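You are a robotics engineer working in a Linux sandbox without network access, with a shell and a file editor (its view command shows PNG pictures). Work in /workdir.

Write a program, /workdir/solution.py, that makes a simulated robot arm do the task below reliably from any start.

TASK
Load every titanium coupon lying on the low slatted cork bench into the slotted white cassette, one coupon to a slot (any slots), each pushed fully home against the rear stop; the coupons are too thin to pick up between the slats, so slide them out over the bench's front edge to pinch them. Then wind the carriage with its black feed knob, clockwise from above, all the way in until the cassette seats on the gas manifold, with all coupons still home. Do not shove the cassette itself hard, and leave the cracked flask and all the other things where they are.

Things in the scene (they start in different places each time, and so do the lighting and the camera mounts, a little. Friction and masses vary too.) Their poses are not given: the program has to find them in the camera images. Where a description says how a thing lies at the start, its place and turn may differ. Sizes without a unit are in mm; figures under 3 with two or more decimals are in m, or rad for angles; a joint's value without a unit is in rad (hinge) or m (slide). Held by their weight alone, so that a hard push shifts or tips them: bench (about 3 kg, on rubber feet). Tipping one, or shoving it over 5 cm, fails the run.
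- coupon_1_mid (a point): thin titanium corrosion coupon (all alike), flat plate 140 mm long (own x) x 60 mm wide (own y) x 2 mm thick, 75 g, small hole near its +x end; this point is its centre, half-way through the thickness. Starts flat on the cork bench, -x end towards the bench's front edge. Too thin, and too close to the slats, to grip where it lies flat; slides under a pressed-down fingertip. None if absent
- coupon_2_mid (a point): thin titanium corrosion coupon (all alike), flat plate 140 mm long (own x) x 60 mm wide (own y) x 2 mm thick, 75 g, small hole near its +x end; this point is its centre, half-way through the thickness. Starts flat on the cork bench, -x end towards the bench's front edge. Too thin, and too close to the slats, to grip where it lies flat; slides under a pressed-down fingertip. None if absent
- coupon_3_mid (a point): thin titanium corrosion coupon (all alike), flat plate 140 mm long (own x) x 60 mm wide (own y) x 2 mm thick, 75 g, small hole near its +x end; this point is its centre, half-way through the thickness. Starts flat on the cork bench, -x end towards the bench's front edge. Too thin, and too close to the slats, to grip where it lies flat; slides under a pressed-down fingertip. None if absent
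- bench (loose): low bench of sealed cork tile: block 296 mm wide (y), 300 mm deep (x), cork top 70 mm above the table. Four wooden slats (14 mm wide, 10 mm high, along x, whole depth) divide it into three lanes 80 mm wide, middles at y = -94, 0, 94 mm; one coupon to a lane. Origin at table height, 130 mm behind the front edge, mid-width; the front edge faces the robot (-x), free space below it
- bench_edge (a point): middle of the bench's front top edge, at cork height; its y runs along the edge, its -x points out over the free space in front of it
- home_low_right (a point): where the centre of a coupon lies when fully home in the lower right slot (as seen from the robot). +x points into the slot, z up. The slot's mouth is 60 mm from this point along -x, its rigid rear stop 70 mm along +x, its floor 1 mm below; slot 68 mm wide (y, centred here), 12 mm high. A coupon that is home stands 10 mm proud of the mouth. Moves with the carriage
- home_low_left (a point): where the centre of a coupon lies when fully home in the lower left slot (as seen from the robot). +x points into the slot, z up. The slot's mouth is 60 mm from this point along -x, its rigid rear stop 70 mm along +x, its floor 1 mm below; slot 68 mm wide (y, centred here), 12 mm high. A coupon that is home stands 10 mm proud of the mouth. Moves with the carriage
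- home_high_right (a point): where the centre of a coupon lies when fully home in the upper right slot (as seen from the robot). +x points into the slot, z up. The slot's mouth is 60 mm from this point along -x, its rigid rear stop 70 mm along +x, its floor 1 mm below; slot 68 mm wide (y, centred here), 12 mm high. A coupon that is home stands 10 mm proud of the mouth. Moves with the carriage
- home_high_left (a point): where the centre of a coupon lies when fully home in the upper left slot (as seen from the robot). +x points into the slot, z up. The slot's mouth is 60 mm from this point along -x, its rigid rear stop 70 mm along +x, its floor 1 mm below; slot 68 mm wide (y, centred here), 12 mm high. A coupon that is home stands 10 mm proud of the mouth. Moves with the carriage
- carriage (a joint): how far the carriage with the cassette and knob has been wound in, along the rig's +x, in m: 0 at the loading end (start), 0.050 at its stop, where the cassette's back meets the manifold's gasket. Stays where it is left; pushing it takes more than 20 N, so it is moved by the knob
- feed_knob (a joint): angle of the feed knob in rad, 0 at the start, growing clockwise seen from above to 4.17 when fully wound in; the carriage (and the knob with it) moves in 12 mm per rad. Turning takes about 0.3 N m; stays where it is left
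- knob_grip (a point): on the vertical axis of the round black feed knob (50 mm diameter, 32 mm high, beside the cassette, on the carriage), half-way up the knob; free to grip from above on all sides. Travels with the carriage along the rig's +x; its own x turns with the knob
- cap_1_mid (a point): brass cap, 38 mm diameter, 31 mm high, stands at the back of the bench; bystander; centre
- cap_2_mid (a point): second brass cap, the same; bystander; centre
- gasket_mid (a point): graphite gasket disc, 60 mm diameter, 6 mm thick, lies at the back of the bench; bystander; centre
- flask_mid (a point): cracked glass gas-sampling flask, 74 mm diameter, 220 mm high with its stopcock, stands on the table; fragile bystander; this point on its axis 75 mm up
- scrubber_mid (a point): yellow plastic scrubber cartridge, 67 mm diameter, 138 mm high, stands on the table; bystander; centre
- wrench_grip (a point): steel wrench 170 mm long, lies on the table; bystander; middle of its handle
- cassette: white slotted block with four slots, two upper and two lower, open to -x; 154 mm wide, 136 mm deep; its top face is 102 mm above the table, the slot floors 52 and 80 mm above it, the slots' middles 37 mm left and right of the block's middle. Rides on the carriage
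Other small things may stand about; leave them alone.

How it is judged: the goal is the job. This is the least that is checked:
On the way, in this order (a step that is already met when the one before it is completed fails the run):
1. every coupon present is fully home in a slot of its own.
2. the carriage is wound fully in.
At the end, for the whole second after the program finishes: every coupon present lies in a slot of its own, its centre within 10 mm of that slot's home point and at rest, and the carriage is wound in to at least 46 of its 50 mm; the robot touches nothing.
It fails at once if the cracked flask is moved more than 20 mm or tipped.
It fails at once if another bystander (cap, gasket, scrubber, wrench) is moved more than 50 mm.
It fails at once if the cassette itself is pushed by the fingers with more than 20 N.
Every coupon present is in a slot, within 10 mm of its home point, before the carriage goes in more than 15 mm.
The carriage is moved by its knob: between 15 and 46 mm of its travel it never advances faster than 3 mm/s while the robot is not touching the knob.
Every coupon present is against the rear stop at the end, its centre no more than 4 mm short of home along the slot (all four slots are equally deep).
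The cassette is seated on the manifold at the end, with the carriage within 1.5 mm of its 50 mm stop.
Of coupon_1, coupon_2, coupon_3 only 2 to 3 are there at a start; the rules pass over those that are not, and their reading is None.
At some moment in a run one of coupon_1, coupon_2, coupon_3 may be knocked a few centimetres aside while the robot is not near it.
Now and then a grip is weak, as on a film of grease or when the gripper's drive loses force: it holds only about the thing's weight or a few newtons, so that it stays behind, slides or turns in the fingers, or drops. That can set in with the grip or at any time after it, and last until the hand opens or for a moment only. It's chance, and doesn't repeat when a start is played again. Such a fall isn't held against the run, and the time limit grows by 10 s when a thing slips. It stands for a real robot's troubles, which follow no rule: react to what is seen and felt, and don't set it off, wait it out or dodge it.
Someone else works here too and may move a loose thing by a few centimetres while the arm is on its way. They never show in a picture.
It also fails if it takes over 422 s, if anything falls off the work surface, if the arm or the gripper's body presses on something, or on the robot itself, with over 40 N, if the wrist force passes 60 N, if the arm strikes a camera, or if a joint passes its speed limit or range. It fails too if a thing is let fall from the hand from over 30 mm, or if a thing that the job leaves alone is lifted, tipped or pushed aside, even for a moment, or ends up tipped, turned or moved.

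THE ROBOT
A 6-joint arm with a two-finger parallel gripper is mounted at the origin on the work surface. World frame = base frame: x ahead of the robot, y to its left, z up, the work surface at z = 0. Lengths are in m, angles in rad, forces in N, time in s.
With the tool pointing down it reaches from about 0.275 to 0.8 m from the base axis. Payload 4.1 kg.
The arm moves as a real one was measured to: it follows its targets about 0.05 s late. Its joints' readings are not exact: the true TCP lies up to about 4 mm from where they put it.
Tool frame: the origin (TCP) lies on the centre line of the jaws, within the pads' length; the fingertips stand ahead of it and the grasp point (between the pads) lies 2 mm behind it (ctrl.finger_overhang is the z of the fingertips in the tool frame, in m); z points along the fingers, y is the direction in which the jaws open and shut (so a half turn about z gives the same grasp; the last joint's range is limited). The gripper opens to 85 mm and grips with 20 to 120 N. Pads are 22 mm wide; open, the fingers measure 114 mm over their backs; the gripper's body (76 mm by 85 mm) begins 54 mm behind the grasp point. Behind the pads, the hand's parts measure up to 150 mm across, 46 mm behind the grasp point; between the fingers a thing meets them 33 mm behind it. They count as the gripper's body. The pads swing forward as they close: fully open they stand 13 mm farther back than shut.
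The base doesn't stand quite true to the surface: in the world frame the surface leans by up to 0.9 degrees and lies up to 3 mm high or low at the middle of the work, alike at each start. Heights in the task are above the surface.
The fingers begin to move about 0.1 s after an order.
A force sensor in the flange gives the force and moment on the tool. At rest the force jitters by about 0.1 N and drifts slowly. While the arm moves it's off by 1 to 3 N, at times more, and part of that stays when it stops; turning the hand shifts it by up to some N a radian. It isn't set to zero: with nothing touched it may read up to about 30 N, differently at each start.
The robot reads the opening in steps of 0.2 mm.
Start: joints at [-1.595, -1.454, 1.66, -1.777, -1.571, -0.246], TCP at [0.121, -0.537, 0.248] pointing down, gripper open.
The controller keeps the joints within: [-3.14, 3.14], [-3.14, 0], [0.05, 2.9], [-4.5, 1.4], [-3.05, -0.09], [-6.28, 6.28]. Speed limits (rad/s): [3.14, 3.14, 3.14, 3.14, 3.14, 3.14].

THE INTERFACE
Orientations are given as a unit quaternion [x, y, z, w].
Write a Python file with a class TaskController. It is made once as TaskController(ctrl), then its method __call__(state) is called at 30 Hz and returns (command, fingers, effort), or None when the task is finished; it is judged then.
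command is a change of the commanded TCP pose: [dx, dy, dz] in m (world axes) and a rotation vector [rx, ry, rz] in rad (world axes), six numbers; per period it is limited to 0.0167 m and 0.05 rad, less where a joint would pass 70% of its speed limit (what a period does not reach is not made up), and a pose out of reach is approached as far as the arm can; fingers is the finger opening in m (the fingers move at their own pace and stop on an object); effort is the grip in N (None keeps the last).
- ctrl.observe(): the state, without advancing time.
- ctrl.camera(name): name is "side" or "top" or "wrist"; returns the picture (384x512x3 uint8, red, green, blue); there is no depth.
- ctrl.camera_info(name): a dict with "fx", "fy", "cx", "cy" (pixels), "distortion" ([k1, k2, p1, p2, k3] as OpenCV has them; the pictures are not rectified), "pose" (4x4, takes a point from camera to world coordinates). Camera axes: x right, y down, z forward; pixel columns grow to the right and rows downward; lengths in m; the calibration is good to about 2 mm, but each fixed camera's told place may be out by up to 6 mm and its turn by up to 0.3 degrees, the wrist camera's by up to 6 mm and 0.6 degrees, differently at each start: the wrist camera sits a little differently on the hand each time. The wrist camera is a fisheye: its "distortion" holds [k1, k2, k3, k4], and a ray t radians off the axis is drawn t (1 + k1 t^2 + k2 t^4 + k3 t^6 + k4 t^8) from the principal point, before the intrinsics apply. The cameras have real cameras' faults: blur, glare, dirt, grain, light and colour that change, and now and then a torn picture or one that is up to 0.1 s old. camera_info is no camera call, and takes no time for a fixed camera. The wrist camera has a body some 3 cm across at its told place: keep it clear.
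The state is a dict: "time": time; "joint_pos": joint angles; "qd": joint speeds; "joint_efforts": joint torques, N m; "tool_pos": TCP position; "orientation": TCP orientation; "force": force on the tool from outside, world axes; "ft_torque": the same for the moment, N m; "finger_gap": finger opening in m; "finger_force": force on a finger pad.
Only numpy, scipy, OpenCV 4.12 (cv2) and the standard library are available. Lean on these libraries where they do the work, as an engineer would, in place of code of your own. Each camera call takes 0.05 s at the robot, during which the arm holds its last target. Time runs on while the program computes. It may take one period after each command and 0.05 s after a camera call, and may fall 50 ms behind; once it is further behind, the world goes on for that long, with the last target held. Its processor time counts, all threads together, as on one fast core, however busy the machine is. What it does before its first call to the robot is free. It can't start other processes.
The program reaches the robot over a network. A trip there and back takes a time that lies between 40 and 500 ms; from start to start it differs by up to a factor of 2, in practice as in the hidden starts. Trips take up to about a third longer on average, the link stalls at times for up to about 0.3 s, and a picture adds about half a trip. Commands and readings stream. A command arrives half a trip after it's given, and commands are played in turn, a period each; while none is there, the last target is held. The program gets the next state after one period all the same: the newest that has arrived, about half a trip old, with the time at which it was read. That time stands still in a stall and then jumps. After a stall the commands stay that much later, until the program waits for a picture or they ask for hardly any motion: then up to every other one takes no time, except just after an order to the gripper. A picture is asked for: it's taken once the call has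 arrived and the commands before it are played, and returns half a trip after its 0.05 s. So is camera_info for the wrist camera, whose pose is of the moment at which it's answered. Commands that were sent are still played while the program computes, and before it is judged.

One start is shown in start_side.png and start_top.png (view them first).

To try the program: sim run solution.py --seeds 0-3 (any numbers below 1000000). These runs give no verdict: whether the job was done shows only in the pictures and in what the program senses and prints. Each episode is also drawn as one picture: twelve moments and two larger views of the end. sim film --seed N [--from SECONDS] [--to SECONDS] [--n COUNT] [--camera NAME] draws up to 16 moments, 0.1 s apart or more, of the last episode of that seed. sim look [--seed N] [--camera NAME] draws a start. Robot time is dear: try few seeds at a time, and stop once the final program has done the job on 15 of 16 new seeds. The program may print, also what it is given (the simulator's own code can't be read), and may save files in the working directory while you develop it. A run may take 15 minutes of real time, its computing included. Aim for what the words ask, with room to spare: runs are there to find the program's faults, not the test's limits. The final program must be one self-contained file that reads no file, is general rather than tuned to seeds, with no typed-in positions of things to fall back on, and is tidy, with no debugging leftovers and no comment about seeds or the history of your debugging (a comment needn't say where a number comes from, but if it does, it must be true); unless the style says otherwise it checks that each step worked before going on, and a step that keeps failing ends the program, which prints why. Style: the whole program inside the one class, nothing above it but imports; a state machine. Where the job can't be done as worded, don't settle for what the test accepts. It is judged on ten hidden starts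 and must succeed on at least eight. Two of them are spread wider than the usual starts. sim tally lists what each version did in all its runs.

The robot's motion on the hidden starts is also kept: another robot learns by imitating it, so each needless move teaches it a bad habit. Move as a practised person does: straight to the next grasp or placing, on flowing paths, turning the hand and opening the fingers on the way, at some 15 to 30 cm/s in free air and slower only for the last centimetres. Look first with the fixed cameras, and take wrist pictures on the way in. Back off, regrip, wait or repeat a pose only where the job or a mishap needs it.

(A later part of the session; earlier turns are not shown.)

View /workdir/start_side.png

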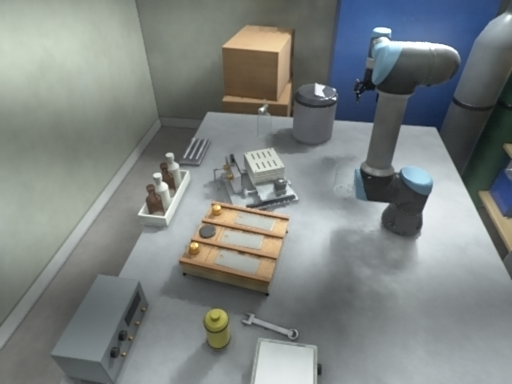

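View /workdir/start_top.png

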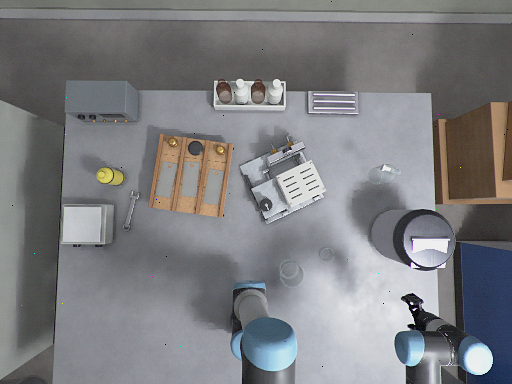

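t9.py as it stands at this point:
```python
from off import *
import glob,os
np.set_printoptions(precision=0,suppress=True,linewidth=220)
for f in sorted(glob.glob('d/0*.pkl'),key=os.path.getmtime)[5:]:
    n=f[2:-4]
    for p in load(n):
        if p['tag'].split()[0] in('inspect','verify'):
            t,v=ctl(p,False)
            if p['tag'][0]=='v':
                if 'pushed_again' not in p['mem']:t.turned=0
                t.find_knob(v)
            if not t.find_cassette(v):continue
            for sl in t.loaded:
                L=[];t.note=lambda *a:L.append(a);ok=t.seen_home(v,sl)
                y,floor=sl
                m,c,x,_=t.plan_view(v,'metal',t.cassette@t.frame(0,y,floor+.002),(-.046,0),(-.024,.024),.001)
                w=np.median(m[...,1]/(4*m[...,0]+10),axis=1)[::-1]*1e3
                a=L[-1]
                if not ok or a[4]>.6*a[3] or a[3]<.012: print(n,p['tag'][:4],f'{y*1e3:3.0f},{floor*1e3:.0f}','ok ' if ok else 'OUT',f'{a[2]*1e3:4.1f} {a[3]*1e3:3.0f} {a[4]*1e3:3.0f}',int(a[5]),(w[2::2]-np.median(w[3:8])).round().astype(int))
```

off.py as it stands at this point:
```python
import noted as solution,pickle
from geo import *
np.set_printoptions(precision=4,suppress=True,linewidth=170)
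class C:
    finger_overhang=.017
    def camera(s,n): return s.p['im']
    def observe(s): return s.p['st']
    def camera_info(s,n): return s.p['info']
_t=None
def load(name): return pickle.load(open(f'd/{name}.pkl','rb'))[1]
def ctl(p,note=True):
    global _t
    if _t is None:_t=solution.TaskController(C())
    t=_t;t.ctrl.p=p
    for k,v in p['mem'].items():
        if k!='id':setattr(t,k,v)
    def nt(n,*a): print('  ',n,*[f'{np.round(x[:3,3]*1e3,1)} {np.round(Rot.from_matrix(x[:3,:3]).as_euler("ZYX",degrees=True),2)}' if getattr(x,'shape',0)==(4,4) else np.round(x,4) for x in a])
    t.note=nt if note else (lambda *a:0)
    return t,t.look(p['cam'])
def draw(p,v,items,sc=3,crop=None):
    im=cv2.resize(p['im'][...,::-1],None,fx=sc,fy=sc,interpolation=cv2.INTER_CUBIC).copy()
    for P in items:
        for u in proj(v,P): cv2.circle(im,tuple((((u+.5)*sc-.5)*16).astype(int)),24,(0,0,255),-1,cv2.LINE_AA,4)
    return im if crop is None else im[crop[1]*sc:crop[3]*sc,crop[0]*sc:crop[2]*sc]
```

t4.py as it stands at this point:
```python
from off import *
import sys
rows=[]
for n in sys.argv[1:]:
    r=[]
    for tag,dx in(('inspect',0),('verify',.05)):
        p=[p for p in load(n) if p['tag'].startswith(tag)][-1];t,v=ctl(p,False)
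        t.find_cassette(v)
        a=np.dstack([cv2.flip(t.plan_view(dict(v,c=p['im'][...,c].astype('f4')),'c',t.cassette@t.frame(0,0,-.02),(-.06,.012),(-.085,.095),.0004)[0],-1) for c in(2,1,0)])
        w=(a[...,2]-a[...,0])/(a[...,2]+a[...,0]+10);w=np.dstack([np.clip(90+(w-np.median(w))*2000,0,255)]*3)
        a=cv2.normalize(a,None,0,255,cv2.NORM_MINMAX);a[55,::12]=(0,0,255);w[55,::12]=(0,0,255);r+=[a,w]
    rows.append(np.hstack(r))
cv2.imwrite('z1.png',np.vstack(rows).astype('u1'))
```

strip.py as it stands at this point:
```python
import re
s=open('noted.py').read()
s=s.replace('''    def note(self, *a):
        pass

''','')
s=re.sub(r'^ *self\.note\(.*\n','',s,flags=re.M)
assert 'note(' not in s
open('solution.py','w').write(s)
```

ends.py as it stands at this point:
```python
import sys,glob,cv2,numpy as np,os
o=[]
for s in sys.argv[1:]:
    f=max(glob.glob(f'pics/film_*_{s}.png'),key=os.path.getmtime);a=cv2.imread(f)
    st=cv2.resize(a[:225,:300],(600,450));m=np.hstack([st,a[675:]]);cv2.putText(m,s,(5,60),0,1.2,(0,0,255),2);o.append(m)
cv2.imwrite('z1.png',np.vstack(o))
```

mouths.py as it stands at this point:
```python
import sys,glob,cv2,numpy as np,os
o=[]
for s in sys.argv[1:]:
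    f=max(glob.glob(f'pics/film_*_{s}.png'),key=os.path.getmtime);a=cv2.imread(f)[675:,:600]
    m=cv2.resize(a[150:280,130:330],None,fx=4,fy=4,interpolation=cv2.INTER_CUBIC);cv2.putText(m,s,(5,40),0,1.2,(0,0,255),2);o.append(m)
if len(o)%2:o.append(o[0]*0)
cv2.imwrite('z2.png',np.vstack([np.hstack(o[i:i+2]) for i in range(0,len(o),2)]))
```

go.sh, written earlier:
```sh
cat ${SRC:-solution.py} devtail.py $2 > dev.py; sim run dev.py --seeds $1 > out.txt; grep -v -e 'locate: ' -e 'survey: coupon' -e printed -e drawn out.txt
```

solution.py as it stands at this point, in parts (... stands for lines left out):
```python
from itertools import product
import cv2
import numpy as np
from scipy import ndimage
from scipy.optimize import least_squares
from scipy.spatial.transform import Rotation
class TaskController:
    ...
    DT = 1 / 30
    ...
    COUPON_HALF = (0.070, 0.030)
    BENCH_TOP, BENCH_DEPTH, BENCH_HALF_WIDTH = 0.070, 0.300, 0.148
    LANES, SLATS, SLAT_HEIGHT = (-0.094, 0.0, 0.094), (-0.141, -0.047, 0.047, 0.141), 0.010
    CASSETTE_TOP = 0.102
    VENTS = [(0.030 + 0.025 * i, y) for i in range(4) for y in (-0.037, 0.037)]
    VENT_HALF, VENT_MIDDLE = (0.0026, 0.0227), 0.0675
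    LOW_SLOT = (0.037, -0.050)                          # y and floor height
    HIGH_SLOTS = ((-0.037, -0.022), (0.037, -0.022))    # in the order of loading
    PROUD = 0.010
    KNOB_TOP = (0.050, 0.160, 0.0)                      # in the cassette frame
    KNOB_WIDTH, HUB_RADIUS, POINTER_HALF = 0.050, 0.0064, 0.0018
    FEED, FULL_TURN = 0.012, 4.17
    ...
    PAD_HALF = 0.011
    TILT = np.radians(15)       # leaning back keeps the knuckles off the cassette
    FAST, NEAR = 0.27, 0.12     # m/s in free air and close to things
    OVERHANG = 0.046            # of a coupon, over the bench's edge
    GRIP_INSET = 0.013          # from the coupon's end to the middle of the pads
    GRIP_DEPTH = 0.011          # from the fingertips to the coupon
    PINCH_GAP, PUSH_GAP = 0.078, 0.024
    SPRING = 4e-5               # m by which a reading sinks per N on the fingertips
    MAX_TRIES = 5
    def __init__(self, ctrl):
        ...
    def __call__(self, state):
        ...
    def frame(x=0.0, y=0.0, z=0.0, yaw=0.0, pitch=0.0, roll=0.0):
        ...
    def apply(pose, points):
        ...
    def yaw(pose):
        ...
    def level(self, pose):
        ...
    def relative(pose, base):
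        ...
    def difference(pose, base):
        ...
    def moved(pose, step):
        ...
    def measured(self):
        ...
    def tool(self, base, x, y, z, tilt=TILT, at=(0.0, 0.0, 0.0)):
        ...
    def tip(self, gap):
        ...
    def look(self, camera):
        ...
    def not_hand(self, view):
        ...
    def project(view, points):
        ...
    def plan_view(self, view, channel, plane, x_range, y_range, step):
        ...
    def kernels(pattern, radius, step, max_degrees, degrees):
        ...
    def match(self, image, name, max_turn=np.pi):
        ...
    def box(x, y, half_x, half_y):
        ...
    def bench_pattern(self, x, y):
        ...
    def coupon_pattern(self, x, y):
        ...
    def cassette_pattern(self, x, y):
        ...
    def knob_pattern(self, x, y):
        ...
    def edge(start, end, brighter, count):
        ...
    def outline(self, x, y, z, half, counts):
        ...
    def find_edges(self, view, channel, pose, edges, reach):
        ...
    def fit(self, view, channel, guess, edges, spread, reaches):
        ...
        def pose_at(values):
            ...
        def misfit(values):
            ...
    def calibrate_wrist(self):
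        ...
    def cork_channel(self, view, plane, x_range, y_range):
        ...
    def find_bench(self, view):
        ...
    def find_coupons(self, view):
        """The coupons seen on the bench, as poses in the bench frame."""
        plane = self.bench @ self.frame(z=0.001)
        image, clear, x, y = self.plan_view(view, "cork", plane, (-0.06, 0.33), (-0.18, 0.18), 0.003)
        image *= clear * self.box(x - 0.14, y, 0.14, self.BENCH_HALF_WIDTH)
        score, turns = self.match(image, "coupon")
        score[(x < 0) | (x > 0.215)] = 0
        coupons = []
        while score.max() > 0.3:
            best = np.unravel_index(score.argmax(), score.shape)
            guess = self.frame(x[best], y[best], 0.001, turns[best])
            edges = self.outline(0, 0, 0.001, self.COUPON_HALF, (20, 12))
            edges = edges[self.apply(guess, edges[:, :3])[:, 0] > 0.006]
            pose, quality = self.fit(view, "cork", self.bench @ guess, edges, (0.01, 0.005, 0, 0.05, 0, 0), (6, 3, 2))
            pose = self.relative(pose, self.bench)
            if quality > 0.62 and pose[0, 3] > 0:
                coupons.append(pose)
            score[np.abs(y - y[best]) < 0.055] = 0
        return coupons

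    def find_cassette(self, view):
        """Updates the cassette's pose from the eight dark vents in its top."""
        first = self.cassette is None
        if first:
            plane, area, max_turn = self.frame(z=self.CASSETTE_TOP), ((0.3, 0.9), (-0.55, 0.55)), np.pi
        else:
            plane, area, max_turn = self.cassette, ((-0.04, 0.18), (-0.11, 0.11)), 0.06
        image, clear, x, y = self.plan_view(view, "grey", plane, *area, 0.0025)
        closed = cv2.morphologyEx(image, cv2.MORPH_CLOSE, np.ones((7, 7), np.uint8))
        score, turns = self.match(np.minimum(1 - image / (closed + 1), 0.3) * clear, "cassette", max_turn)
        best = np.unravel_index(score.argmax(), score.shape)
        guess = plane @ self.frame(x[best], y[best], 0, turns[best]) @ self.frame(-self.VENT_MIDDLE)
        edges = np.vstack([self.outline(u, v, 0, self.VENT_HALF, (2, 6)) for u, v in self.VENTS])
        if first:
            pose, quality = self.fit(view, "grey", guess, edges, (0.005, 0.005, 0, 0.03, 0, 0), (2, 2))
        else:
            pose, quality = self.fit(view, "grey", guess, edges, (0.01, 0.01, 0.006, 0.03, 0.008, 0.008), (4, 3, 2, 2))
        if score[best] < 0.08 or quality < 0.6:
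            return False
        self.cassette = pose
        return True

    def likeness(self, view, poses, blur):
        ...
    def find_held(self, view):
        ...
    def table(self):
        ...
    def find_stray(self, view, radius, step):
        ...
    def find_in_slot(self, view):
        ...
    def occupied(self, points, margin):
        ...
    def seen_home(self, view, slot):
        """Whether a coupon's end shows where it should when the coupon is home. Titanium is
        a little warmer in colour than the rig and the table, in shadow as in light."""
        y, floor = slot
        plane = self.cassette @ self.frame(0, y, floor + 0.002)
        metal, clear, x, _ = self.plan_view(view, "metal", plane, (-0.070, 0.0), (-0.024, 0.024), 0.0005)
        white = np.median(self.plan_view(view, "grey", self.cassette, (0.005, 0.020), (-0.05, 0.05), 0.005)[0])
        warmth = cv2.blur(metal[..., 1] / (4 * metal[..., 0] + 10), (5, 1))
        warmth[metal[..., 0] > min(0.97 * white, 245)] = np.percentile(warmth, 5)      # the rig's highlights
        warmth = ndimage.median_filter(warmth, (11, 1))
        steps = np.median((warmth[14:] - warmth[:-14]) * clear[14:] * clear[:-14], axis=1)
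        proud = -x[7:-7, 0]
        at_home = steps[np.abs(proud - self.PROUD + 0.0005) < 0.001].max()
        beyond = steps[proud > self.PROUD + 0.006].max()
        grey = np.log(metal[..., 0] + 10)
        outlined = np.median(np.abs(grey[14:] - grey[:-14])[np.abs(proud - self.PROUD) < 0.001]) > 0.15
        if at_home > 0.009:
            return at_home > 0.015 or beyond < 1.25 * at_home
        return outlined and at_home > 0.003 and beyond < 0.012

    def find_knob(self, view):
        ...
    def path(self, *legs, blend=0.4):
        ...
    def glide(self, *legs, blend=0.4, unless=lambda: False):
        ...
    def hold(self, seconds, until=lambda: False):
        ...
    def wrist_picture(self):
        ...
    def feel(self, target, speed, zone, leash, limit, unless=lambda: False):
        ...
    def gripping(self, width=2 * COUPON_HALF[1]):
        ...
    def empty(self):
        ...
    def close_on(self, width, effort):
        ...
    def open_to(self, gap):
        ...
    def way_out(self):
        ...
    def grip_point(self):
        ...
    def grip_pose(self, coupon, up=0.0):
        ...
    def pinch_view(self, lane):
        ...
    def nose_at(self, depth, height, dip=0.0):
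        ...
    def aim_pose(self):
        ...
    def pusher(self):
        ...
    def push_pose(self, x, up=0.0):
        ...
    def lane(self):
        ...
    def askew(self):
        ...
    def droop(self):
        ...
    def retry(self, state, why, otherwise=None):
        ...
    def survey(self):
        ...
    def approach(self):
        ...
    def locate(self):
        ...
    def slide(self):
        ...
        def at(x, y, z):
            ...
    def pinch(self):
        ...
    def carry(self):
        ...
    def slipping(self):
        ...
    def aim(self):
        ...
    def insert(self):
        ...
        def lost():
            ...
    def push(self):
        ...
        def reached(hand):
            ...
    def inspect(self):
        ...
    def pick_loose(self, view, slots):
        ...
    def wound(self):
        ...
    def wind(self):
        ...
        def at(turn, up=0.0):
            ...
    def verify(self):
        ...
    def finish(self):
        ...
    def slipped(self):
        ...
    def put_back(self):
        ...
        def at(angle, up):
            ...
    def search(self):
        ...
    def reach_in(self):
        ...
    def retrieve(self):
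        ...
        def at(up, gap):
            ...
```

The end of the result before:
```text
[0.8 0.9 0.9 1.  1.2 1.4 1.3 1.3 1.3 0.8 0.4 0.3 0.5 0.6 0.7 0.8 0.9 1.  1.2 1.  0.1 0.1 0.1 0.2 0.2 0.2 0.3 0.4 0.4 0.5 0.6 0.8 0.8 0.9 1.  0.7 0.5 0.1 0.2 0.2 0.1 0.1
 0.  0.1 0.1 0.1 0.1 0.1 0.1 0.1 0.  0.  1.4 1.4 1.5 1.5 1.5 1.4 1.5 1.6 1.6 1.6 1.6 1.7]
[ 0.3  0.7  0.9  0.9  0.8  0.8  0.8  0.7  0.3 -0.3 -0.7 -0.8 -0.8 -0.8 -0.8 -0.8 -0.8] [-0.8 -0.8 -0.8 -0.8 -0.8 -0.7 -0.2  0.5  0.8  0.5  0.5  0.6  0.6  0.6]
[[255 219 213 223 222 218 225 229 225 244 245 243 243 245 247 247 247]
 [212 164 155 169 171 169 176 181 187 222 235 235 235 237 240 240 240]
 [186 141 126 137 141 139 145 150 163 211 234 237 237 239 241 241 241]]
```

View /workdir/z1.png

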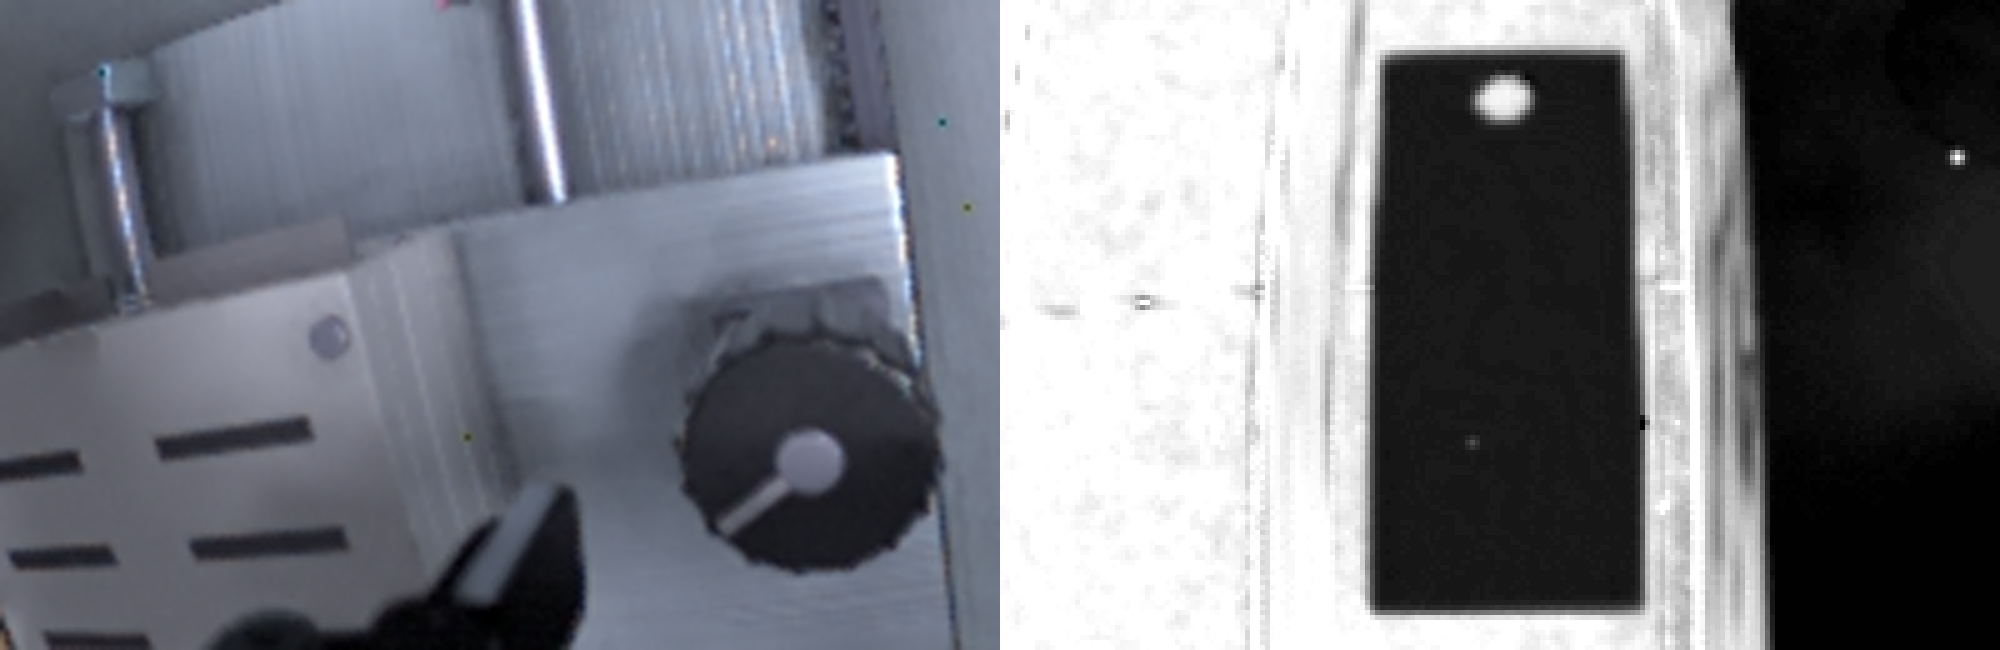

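```bash
cd /workdir && python3 t9.py | grep OUT | cut -c1-46 > o1.txt; python3 - <<'E'
s=open('noted.py').read()
def r(a,b):
    global s
    assert s.count(a)==1,(s.count(a),a)
    s=s.replace(a,b)
r('''            pose, quality = self.fit(view, "cork", self.bench @ guess, edges, (0.01, 0.005, 0, 0.05, 0, 0), (6, 3, 2))
''','''            pose, _ = self.fit(view, "cork", self.bench @ guess, edges, (0.01, 0.005, 0, 0.05, 0, 0), (6, 3, 2))
            # Glare makes a coupon look a little larger, so its height is left free when the fit is judged.
            _, quality = self.fit(view, "cork", pose, edges, (0.002, 0.002, 0.002, 0.01, 0, 0), (2,))
''')
r('''        warmth[metal[..., 0] > min(0.97 * white, 245)] = np.percentile(warmth, 5)      # the rig's highlights
''','''        highlight = min(max(0.97 * white, 1.3 * np.median(metal[-16:-6, :, 0])), 245)
        warmth[metal[..., 0] > highlight] = np.percentile(warmth, 5)
''')
open('noted.py','w').write(s)
E
python3 t9.py | grep OUT | cut -c1-46 > o2.txt; diff o1.txt o2.txt; python3 - <<'E'
from off import *
import glob,os
Q=[]
for f in sorted(glob.glob('d/0*.pkl'),key=os.path.getmtime)[5:]:
    for p in load(f[2:-4]):
        if p['tag'].startswith('locate'):
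            t,v=ctl(p,False);t.find_bench(v);t.note=lambda n,P,s,q:Q.append((round(float(q),2),round(float(s),2),int(P[0,3]*1e3),int(P[1,3]*1e3),int(t.lane()*1e3),f[2:-4],p['tag']));t.find_coupons(v)
print(len(Q));[print(q) for q in sorted(Q)[:7]]
E
python3 t15.py 215 255 | tail -32
```

```text
1c1
< 083356_705 veri -37,-22 OUT 16.5 -13  15 1 [  
---
> 083658_21956 veri  37,-22 OUT 15.5   4  27 1 [
16c16
< 084113_50312 veri  37,-50 OUT 33.5   1  50 0 [
---
> 084113_50312 veri  37,-50 OUT 34.5   1  47 0 [
18c18
< 084113_50312 veri  37,-22 OUT 33.5   2  62 0 [
---
> 084113_50312 veri  37,-22 OUT 34.5   2  37 0 [
22a23
> 095447_37241 veri  37,-22 OUT 12.0  14  21 1 [
24d24
< 095810_23847 veri  37,-22 OUT 14.5   0   0 0 [
269
(0.66, 0.67, 134, -7, -94, '084928_25262', 'locate 12.4')
(0.69, 0.67, 134, -7, -94, '084928_25262', 'locate 32.2')
(0.91, 0.73, 91, 89, 0, '084614_32368', 'locate 5.5')
(0.92, 0.61, 141, 96, -94, '084113_50312', 'locate 5.4')
(0.92, 0.67, 127, -97, -94, '095447_37241', 'locate 6.5')
(0.94, 0.64, 92, 91, 0, '084928_25262', 'locate 51.1')
(0.94, 0.7, 143, 1, 0, '084614_32368', 'locate 5.5')
084928_22798 locate 91.7 255.0 g1.9 7.6 (2, 2)
084928_22798 locate 95.7 255.0 g1.9 9.4 (2, 2)
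084928_22798 locate 112.5 215.0 g1.6 7.9 (2, 2)
084928_22798 locate 112.5 255.0 g1.9 7.7 (2, 2)
084928_22798 aim 116.4 255.0 g1.9 inf None
085316_15450 locate 40.9 215.0 g1.9 4.1 (3, 3)
085316_15450 locate 45.1 255.0 g2.3 2.8 (3, 3)
085542_12914 locate 37.3 255.0 g1.6 2.6 (4, 4)
085542_12914 aim 64.5 255.0 g1.6 inf None
085542_12914 aim 98.4 255.0 g1.6 inf None
085542_12914 locate 108.7 255.0 g1.6 inf (2, 3)
085542_12914 aim 118.8 215.0 g1.4 inf None
085542_12914 aim 118.8 255.0 g1.6 inf None
090538_15450 locate 84.0 215.0 g2.0 8.1 (2, 2)
090538_15450 locate 84.0 255.0 g2.3 3.5 (2, 2)
095447_37241 aim 16.6 255.0 g1.7 2.7 (2, 2)
095447_37241 inspect 45.4 255.0 g1.7 1000.0 (2, 2)
095810_23847 survey 0.3 215.0 g2.0 inf None
095810_23847 survey 0.3 255.0 g2.4 inf None
095810_23847 aim 29.5 255.0 g2.1 inf None
('aimw', 215.0) 52 bad 1 90%: 1.3
('aimw', 255.0) 52 bad 10 90%: 89.4
('inspectw', 215.0) 22 bad 0 90%: 0.8
('inspectw', 255.0) 22 bad 1 90%: 1.7
('locatew', 215.0) 124 bad 3 90%: 0.8
('locatew', 255.0) 124 bad 14 90%: 2.7
('surveyt', 215.0) 19 bad 1 90%: 0.9
('surveyt', 255.0) 19 bad 1 90%: 2.3
('surveyw', 215.0) 19 bad 0 90%: 0.1
('surveyw', 255.0) 19 bad 0 90%: 0.6
('verifyw', 215.0) 15 bad 0 90%: 0.1
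('verifyw', 255.0) 15 bad 0 90%: 0.3
```

```bash
cd /workdir && python3 t9.py | grep -e 21956 -e 083356_705; python3 t4.py 083658_21956 083356_705; python3 - <<'E'
from off import *
p=load('095810_23847')[0]
for g in(1.5,1.8,2.0):
    q=dict(p,im=np.clip(p['im']*g,0,255).astype('u1'));t,v=ctl(q);t.bench=t.cassette=None;t.find_bench(v);t.find_cassette(v)
cv2.imwrite('z2.png',cv2.resize(q['im'][100:260,130:360,::-1],None,fx=4,fy=4))
E
```

View /workdir/z1.png

```text
083658_21956 veri  37,-22 OUT 15.5   4  27 1 [ 1  0  0 -2 -6  4  9 13 17 19 19 19 19 19 19 19 19 19 18 18 17 16]
   bench [ 517.1 -141.8   70. ] [7.27 0.   0.  ] 0.7855 1.0
   cassette [542.7 183.9 102. ] [18.42  0.    0.  ] 0.2129 1.0
   bench [ 517.1 -141.9   70. ] [7.28 0.   0.  ] 0.7886 1.0
   cassette [542.9 183.3 102. ] [18.56  0.    0.  ] 0.1269 1.0
   bench [ 516.9 -142.    70. ] [7.33 0.   0.  ] 0.7855 1.0
   cassette [542.7 183.8 102. ] [18.32  0.    0.  ] 0.0692 0.9531
```

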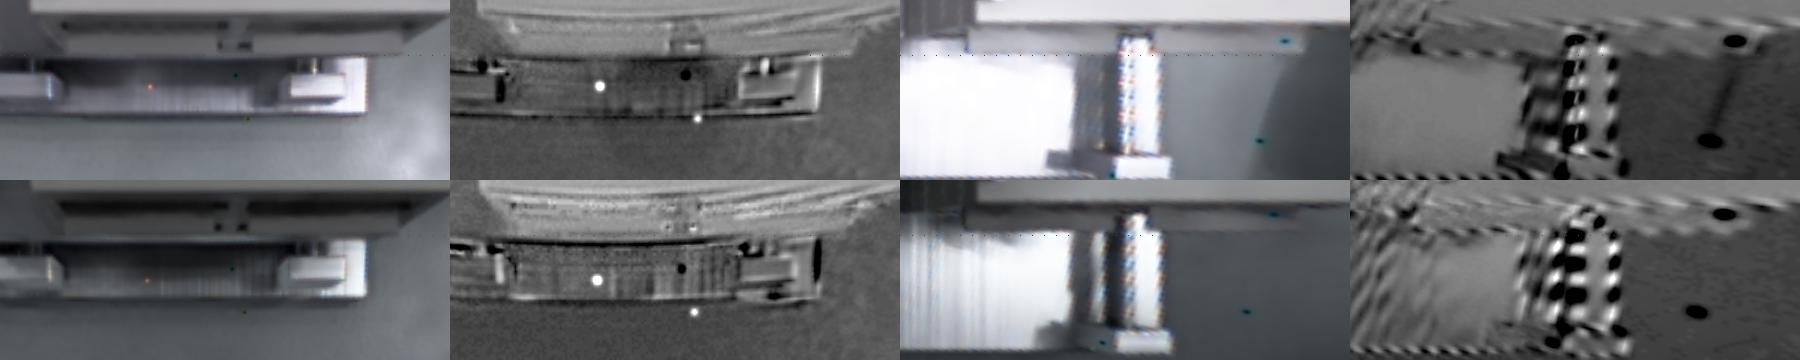

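```bash
cd /workdir && sed -i 's/1.3 \* np.median(metal\[-16:-6/1.15 * np.median(metal[-16:-6/; s/if score\[best\] < 0.08 or quality < 0.6:/if score[best] < 0.05 or quality < 0.6:/' noted.py && python3 t9.py | grep OUT | cut -c1-46 > o2.txt; diff o1.txt o2.txt; python3 - <<'E'
s=open('noted.py').read()
a='''        highlight = min('''
assert s.count(a)==1
s=s.replace(a,'''        # Highlights on the rig can look warm too. They outshine both the cassette and the coupon.
        highlight = min(''')
open('noted.py','w').write(s)
E
python3 strip.py; awk 'length>120' solution.py; md5sum solution.py; sim run solution.py --seeds 214,126-129 | grep -v -e drawn -e printed; sim tally | tail -1; python3 ends.py 126 127 128 129; python3 mouths.py 214 126 127 128 129
```

View /workdir/z1.png

View /workdir/z2.png

```text
1d0
< 083356_705 veri -37,-22 OUT 16.5 -13  15 1 [  
24d22
< 095810_23847 veri  37,-22 OUT 14.5   0   0 0 [
8577d1592d4562735666c75f106de9d8  solution.py
seed 214: stopped at 23.49 s: the force at the wrist passed 60 N (23.49 s, 1.14 s of it while the program computed)
  peaks (forces smoothed over 0.04 s; joint_speed as a share of its limit): {'wrist_N': 60.1, 'joint_speed': 0.27}; upsets: ['coupon_3 knocked at 23.4 s']
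seed 126: ran (78.84 s, 1.5 s of it while the program computed)
  peaks (forces smoothed over 0.04 s; joint_speed as a share of its limit): {'wrist_N': 20.14, 'joint_speed': 0.41}; upsets: ['coupon_1 knocked at 40.7 s']
    48.3 s: the coupon slips in the fingers.
    62.9 s: a coupon does not look home.
    Done: 3 coupons home, carriage in by 49.9 mm.
seed 127: ran (69.83 s, 1.85 s of it while the program computed)
  peaks (forces smoothed over 0.04 s; joint_speed as a share of its limit): {'wrist_N': 21.81, 'joint_speed': 0.41}; upsets: ['coupon_3 knocked at 31.7 s']
    Done: 3 coupons home, carriage in by 49.8 mm.
seed 128: ran (72.84 s, 1.72 s of it while the program computed)
  peaks (forces smoothed over 0.04 s; joint_speed as a share of its limit): {'wrist_N': 18.77, 'joint_speed': 0.42}
    10.1 s: the coupon did not slide far enough.
    Done: 3 coupons home, carriage in by 49.8 mm.
seed 129: ran (71.74 s, 2.03 s of it while the program computed)
  peaks (forces smoothed over 0.04 s; joint_speed as a share of its limit): {'wrist_N': 19.64, 'joint_speed': 0.41}
    47.2 s: the coupon slips in the fingers.
    Done: 3 coupons home, carriage in by 49.9 mm.
5 run
version 28, solution.py as it stands: 5 runs, on seeds 126-129,214; peak wrist force 60 N, highest fall 1 mm, largest shift of a thing to be left alone 0 mm
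```

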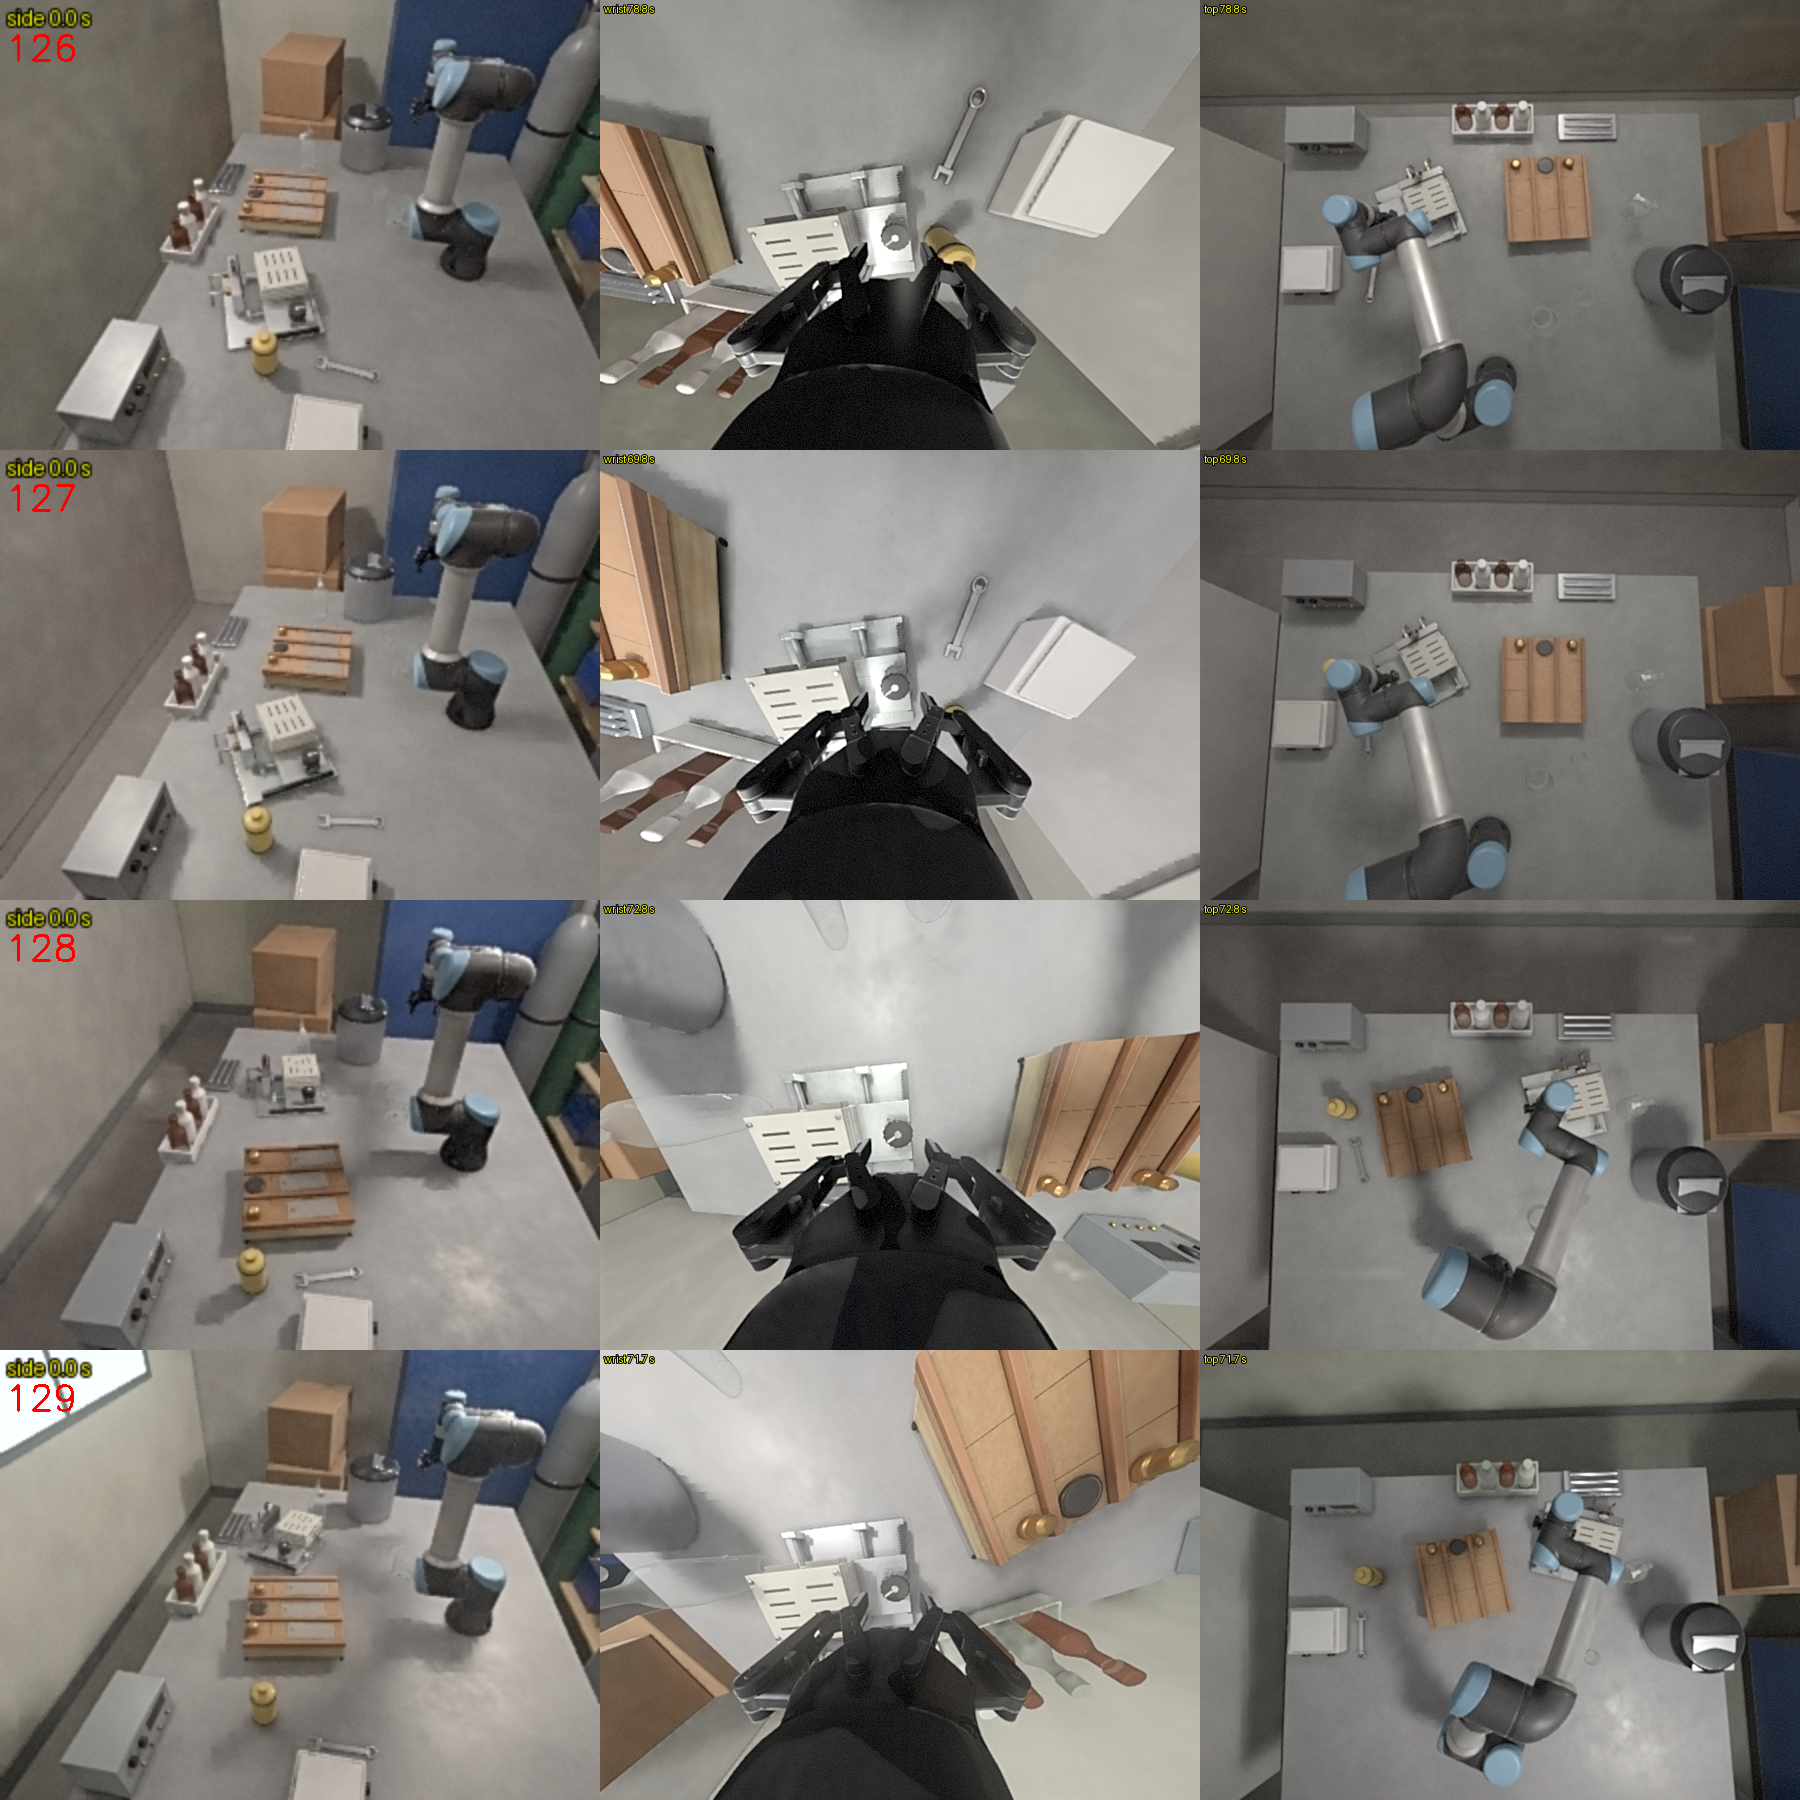

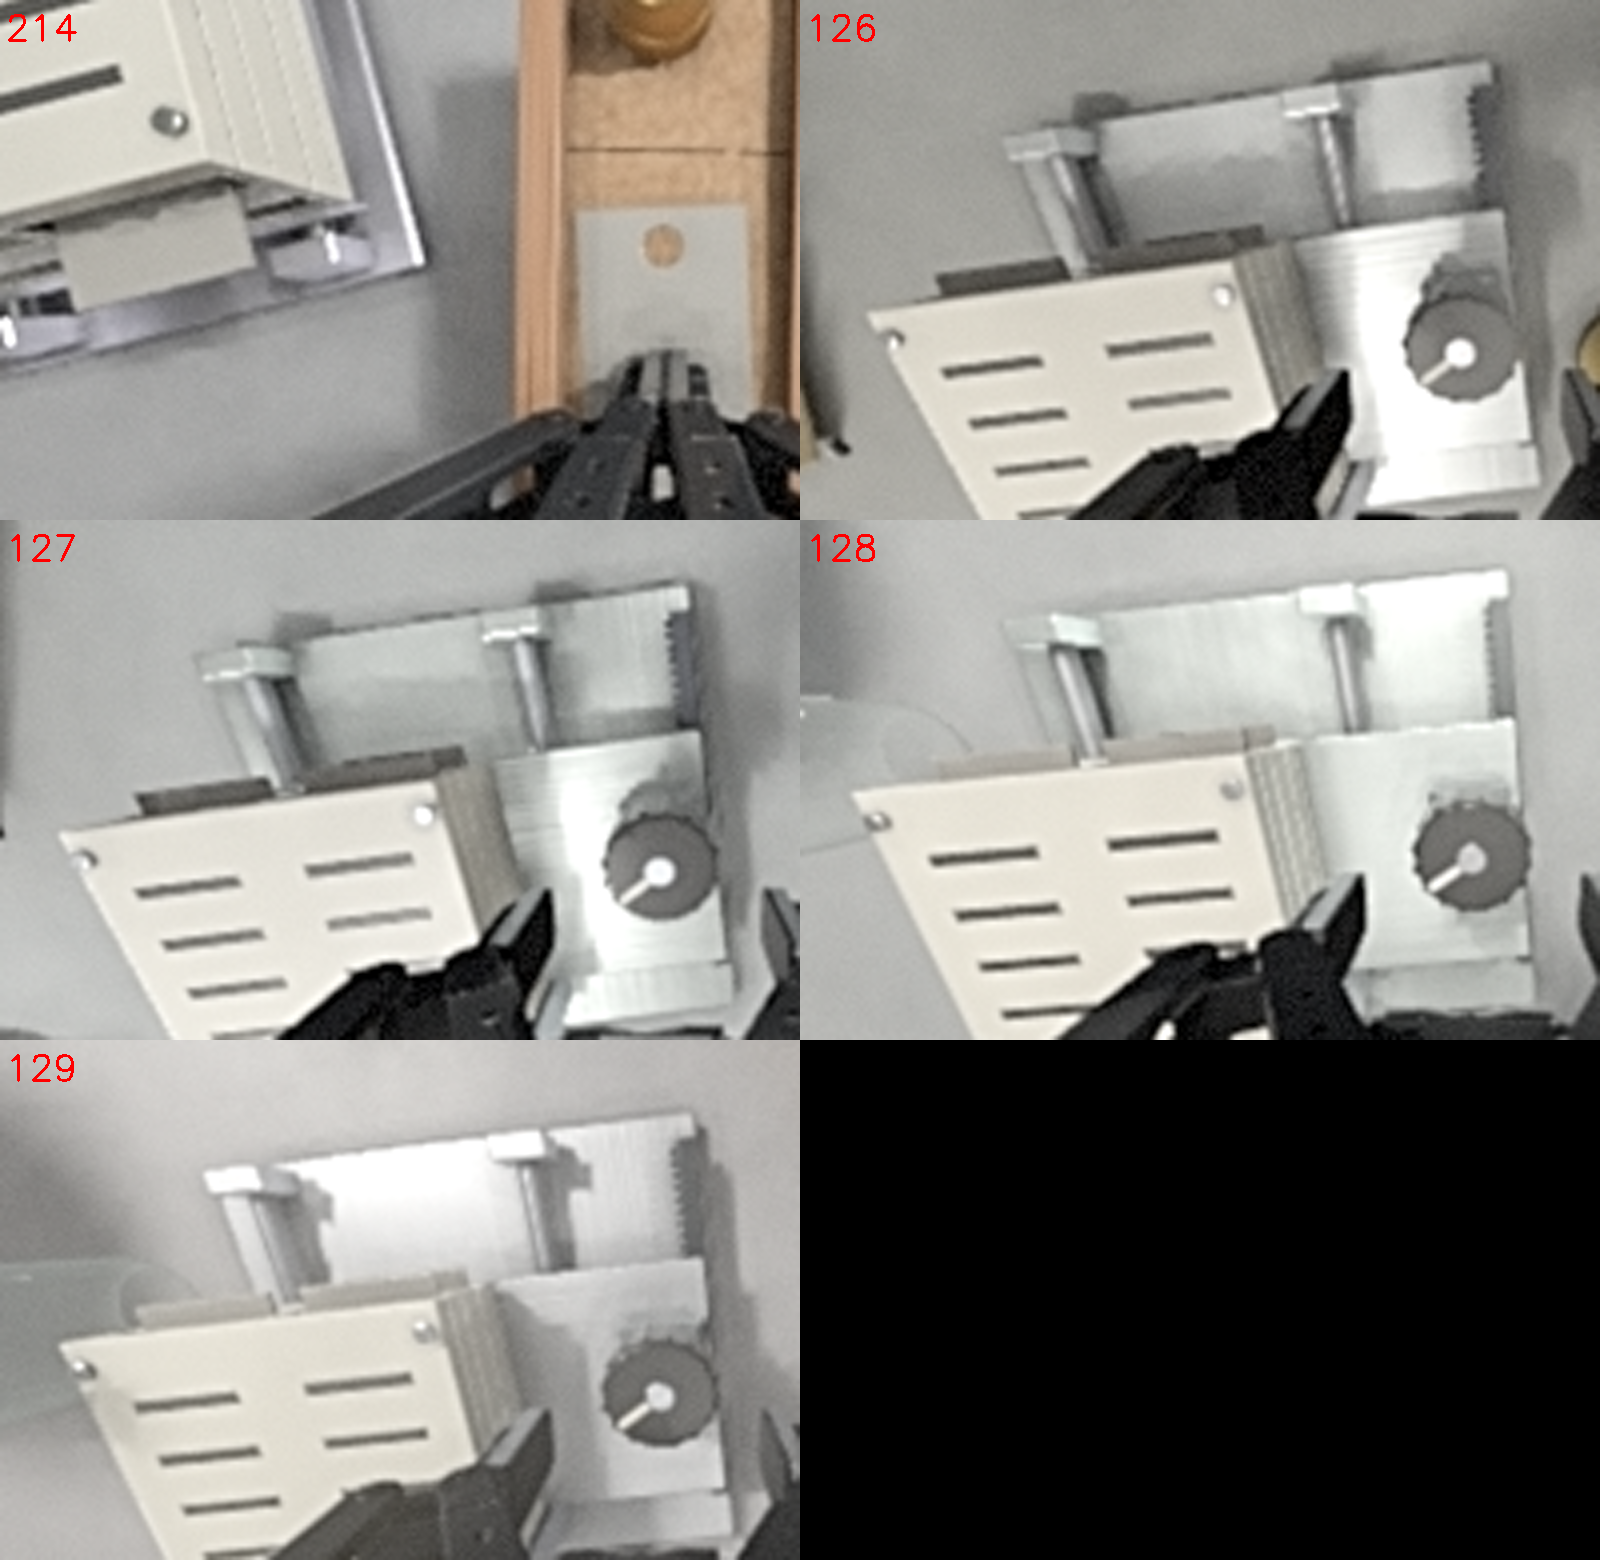

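```bash
cd /workdir && cat > x5.py <<'E'

_B2=TaskController
class TaskController(_B2):
    def slide(s):
        if s.loaded:
            yield s.hand
            return 'done'
        return (yield from super().slide())
E
SRC=noted.py sh go.sh 214 x5.py >/dev/null; cat out.txt; I=$(awk '/ id /{print $2}' out.txt); python3 - <<E
from off import *
o=[]
for p in load('$I'):
    if p['tag'].startswith('locate'):
        t,v=ctl(p,False);t.find_bench(v)
        v2=dict(p,im=np.dstack([v['cork']*127+128]*3).astype('u1'))
        E=np.vstack([t.edge((0,s*.148,.01),(.3,s*.148,.01),(0,0,0),12) for s in(-1,1)]+[t.edge((0,-.15,0),(0,.15,0),(0,0,0),12)])[:,:3]
        o.append(np.vstack([draw(q,v,[t.apply(t.bench,E)],2)[:520,60:900] for q in(p,v2)]))
cv2.imwrite('z1.png',np.hstack([o[0],o[-1]]))
E
```

View /workdir/z1.png

```text
seed 214: ran (23.52 s, 0.97 s of it while the program computed)
  peaks (forces smoothed over 0.04 s; joint_speed as a share of its limit): {'wrist_N': 19.72, 'joint_speed': 0.25}
  printed:
    id 100808_25782
      0.3 survey: bench [ 368.  -227.7   70. ] [-10.87   0.     0.  ] 0.8158 1.0000
      0.3 survey: cassette [605.9  34.8 102. ] [4.73 0.   0.  ] 0.2431 1.0000
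      0.3 survey: coupon [127.2  95.7   1. ] [3.5 0.  0. ] 0.7982 1.0000
      0.3 survey: coupon [104.9 -92.    1. ] [0.38 0.   0.  ] 0.7783 1.0000
      4.2 locate: bench [ 370.  -230.    67.3] [-9.74  0.45 -0.21] 0.6825 0.9610
      4.2 locate: coupon [126.9  95.    1. ] [3.24 0.   0.  ] 0.7602 0.9375
      4.2 locate: coupon [103.8 -91.4   1. ] [0.32 0.   0.  ] 0.7354 1.0000
      6.3 slide: touch -0.0000 4.0638
      9.1 locate: bench [ 368.8 -228.3   67. ] [-9.82  0.44 -0.21] 0.6483 0.8974
      9.1 locate: coupon [128.4  94.9   1. ] [3.18 0.   0.  ] 0.7516 0.9844
      9.1 locate: coupon [ 27.2 -95.7   1. ] [1.09 0.   0.  ] 0.5380 1.0000
      12.8 aim: cassette [611.6  36.5 100.4] [ 5.76  0.09 -0.33] 0.1908 1.0000
      12.8 aim: held [-0.3 -0.1  1.8] [-0.06  0.12  0.  ] 0.7189 0.7500 0.5254
      12.8 aim: held [-0.3 -0.1  1.7] [-0.06  0.09  0.  ] 0.7193 0.7500 0.5257
      16.8 insert: inserted 0.0935 None [ 0.4189 -0.2249 -0.4134]
      19.6 push: stop -0.0109 3.6185
      21.8 locate: bench [ 374.1 -226.2   61. ] [-9.84  0.41 -0.19] 0.6768 0.7922
      21.8 locate: coupon [128.4  94.2   1. ] [3.32 0.   0.  ] 0.6852 0.8125
seed 214 drawn, picture: /workdir/pics/film_71_214.png
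1 run
```

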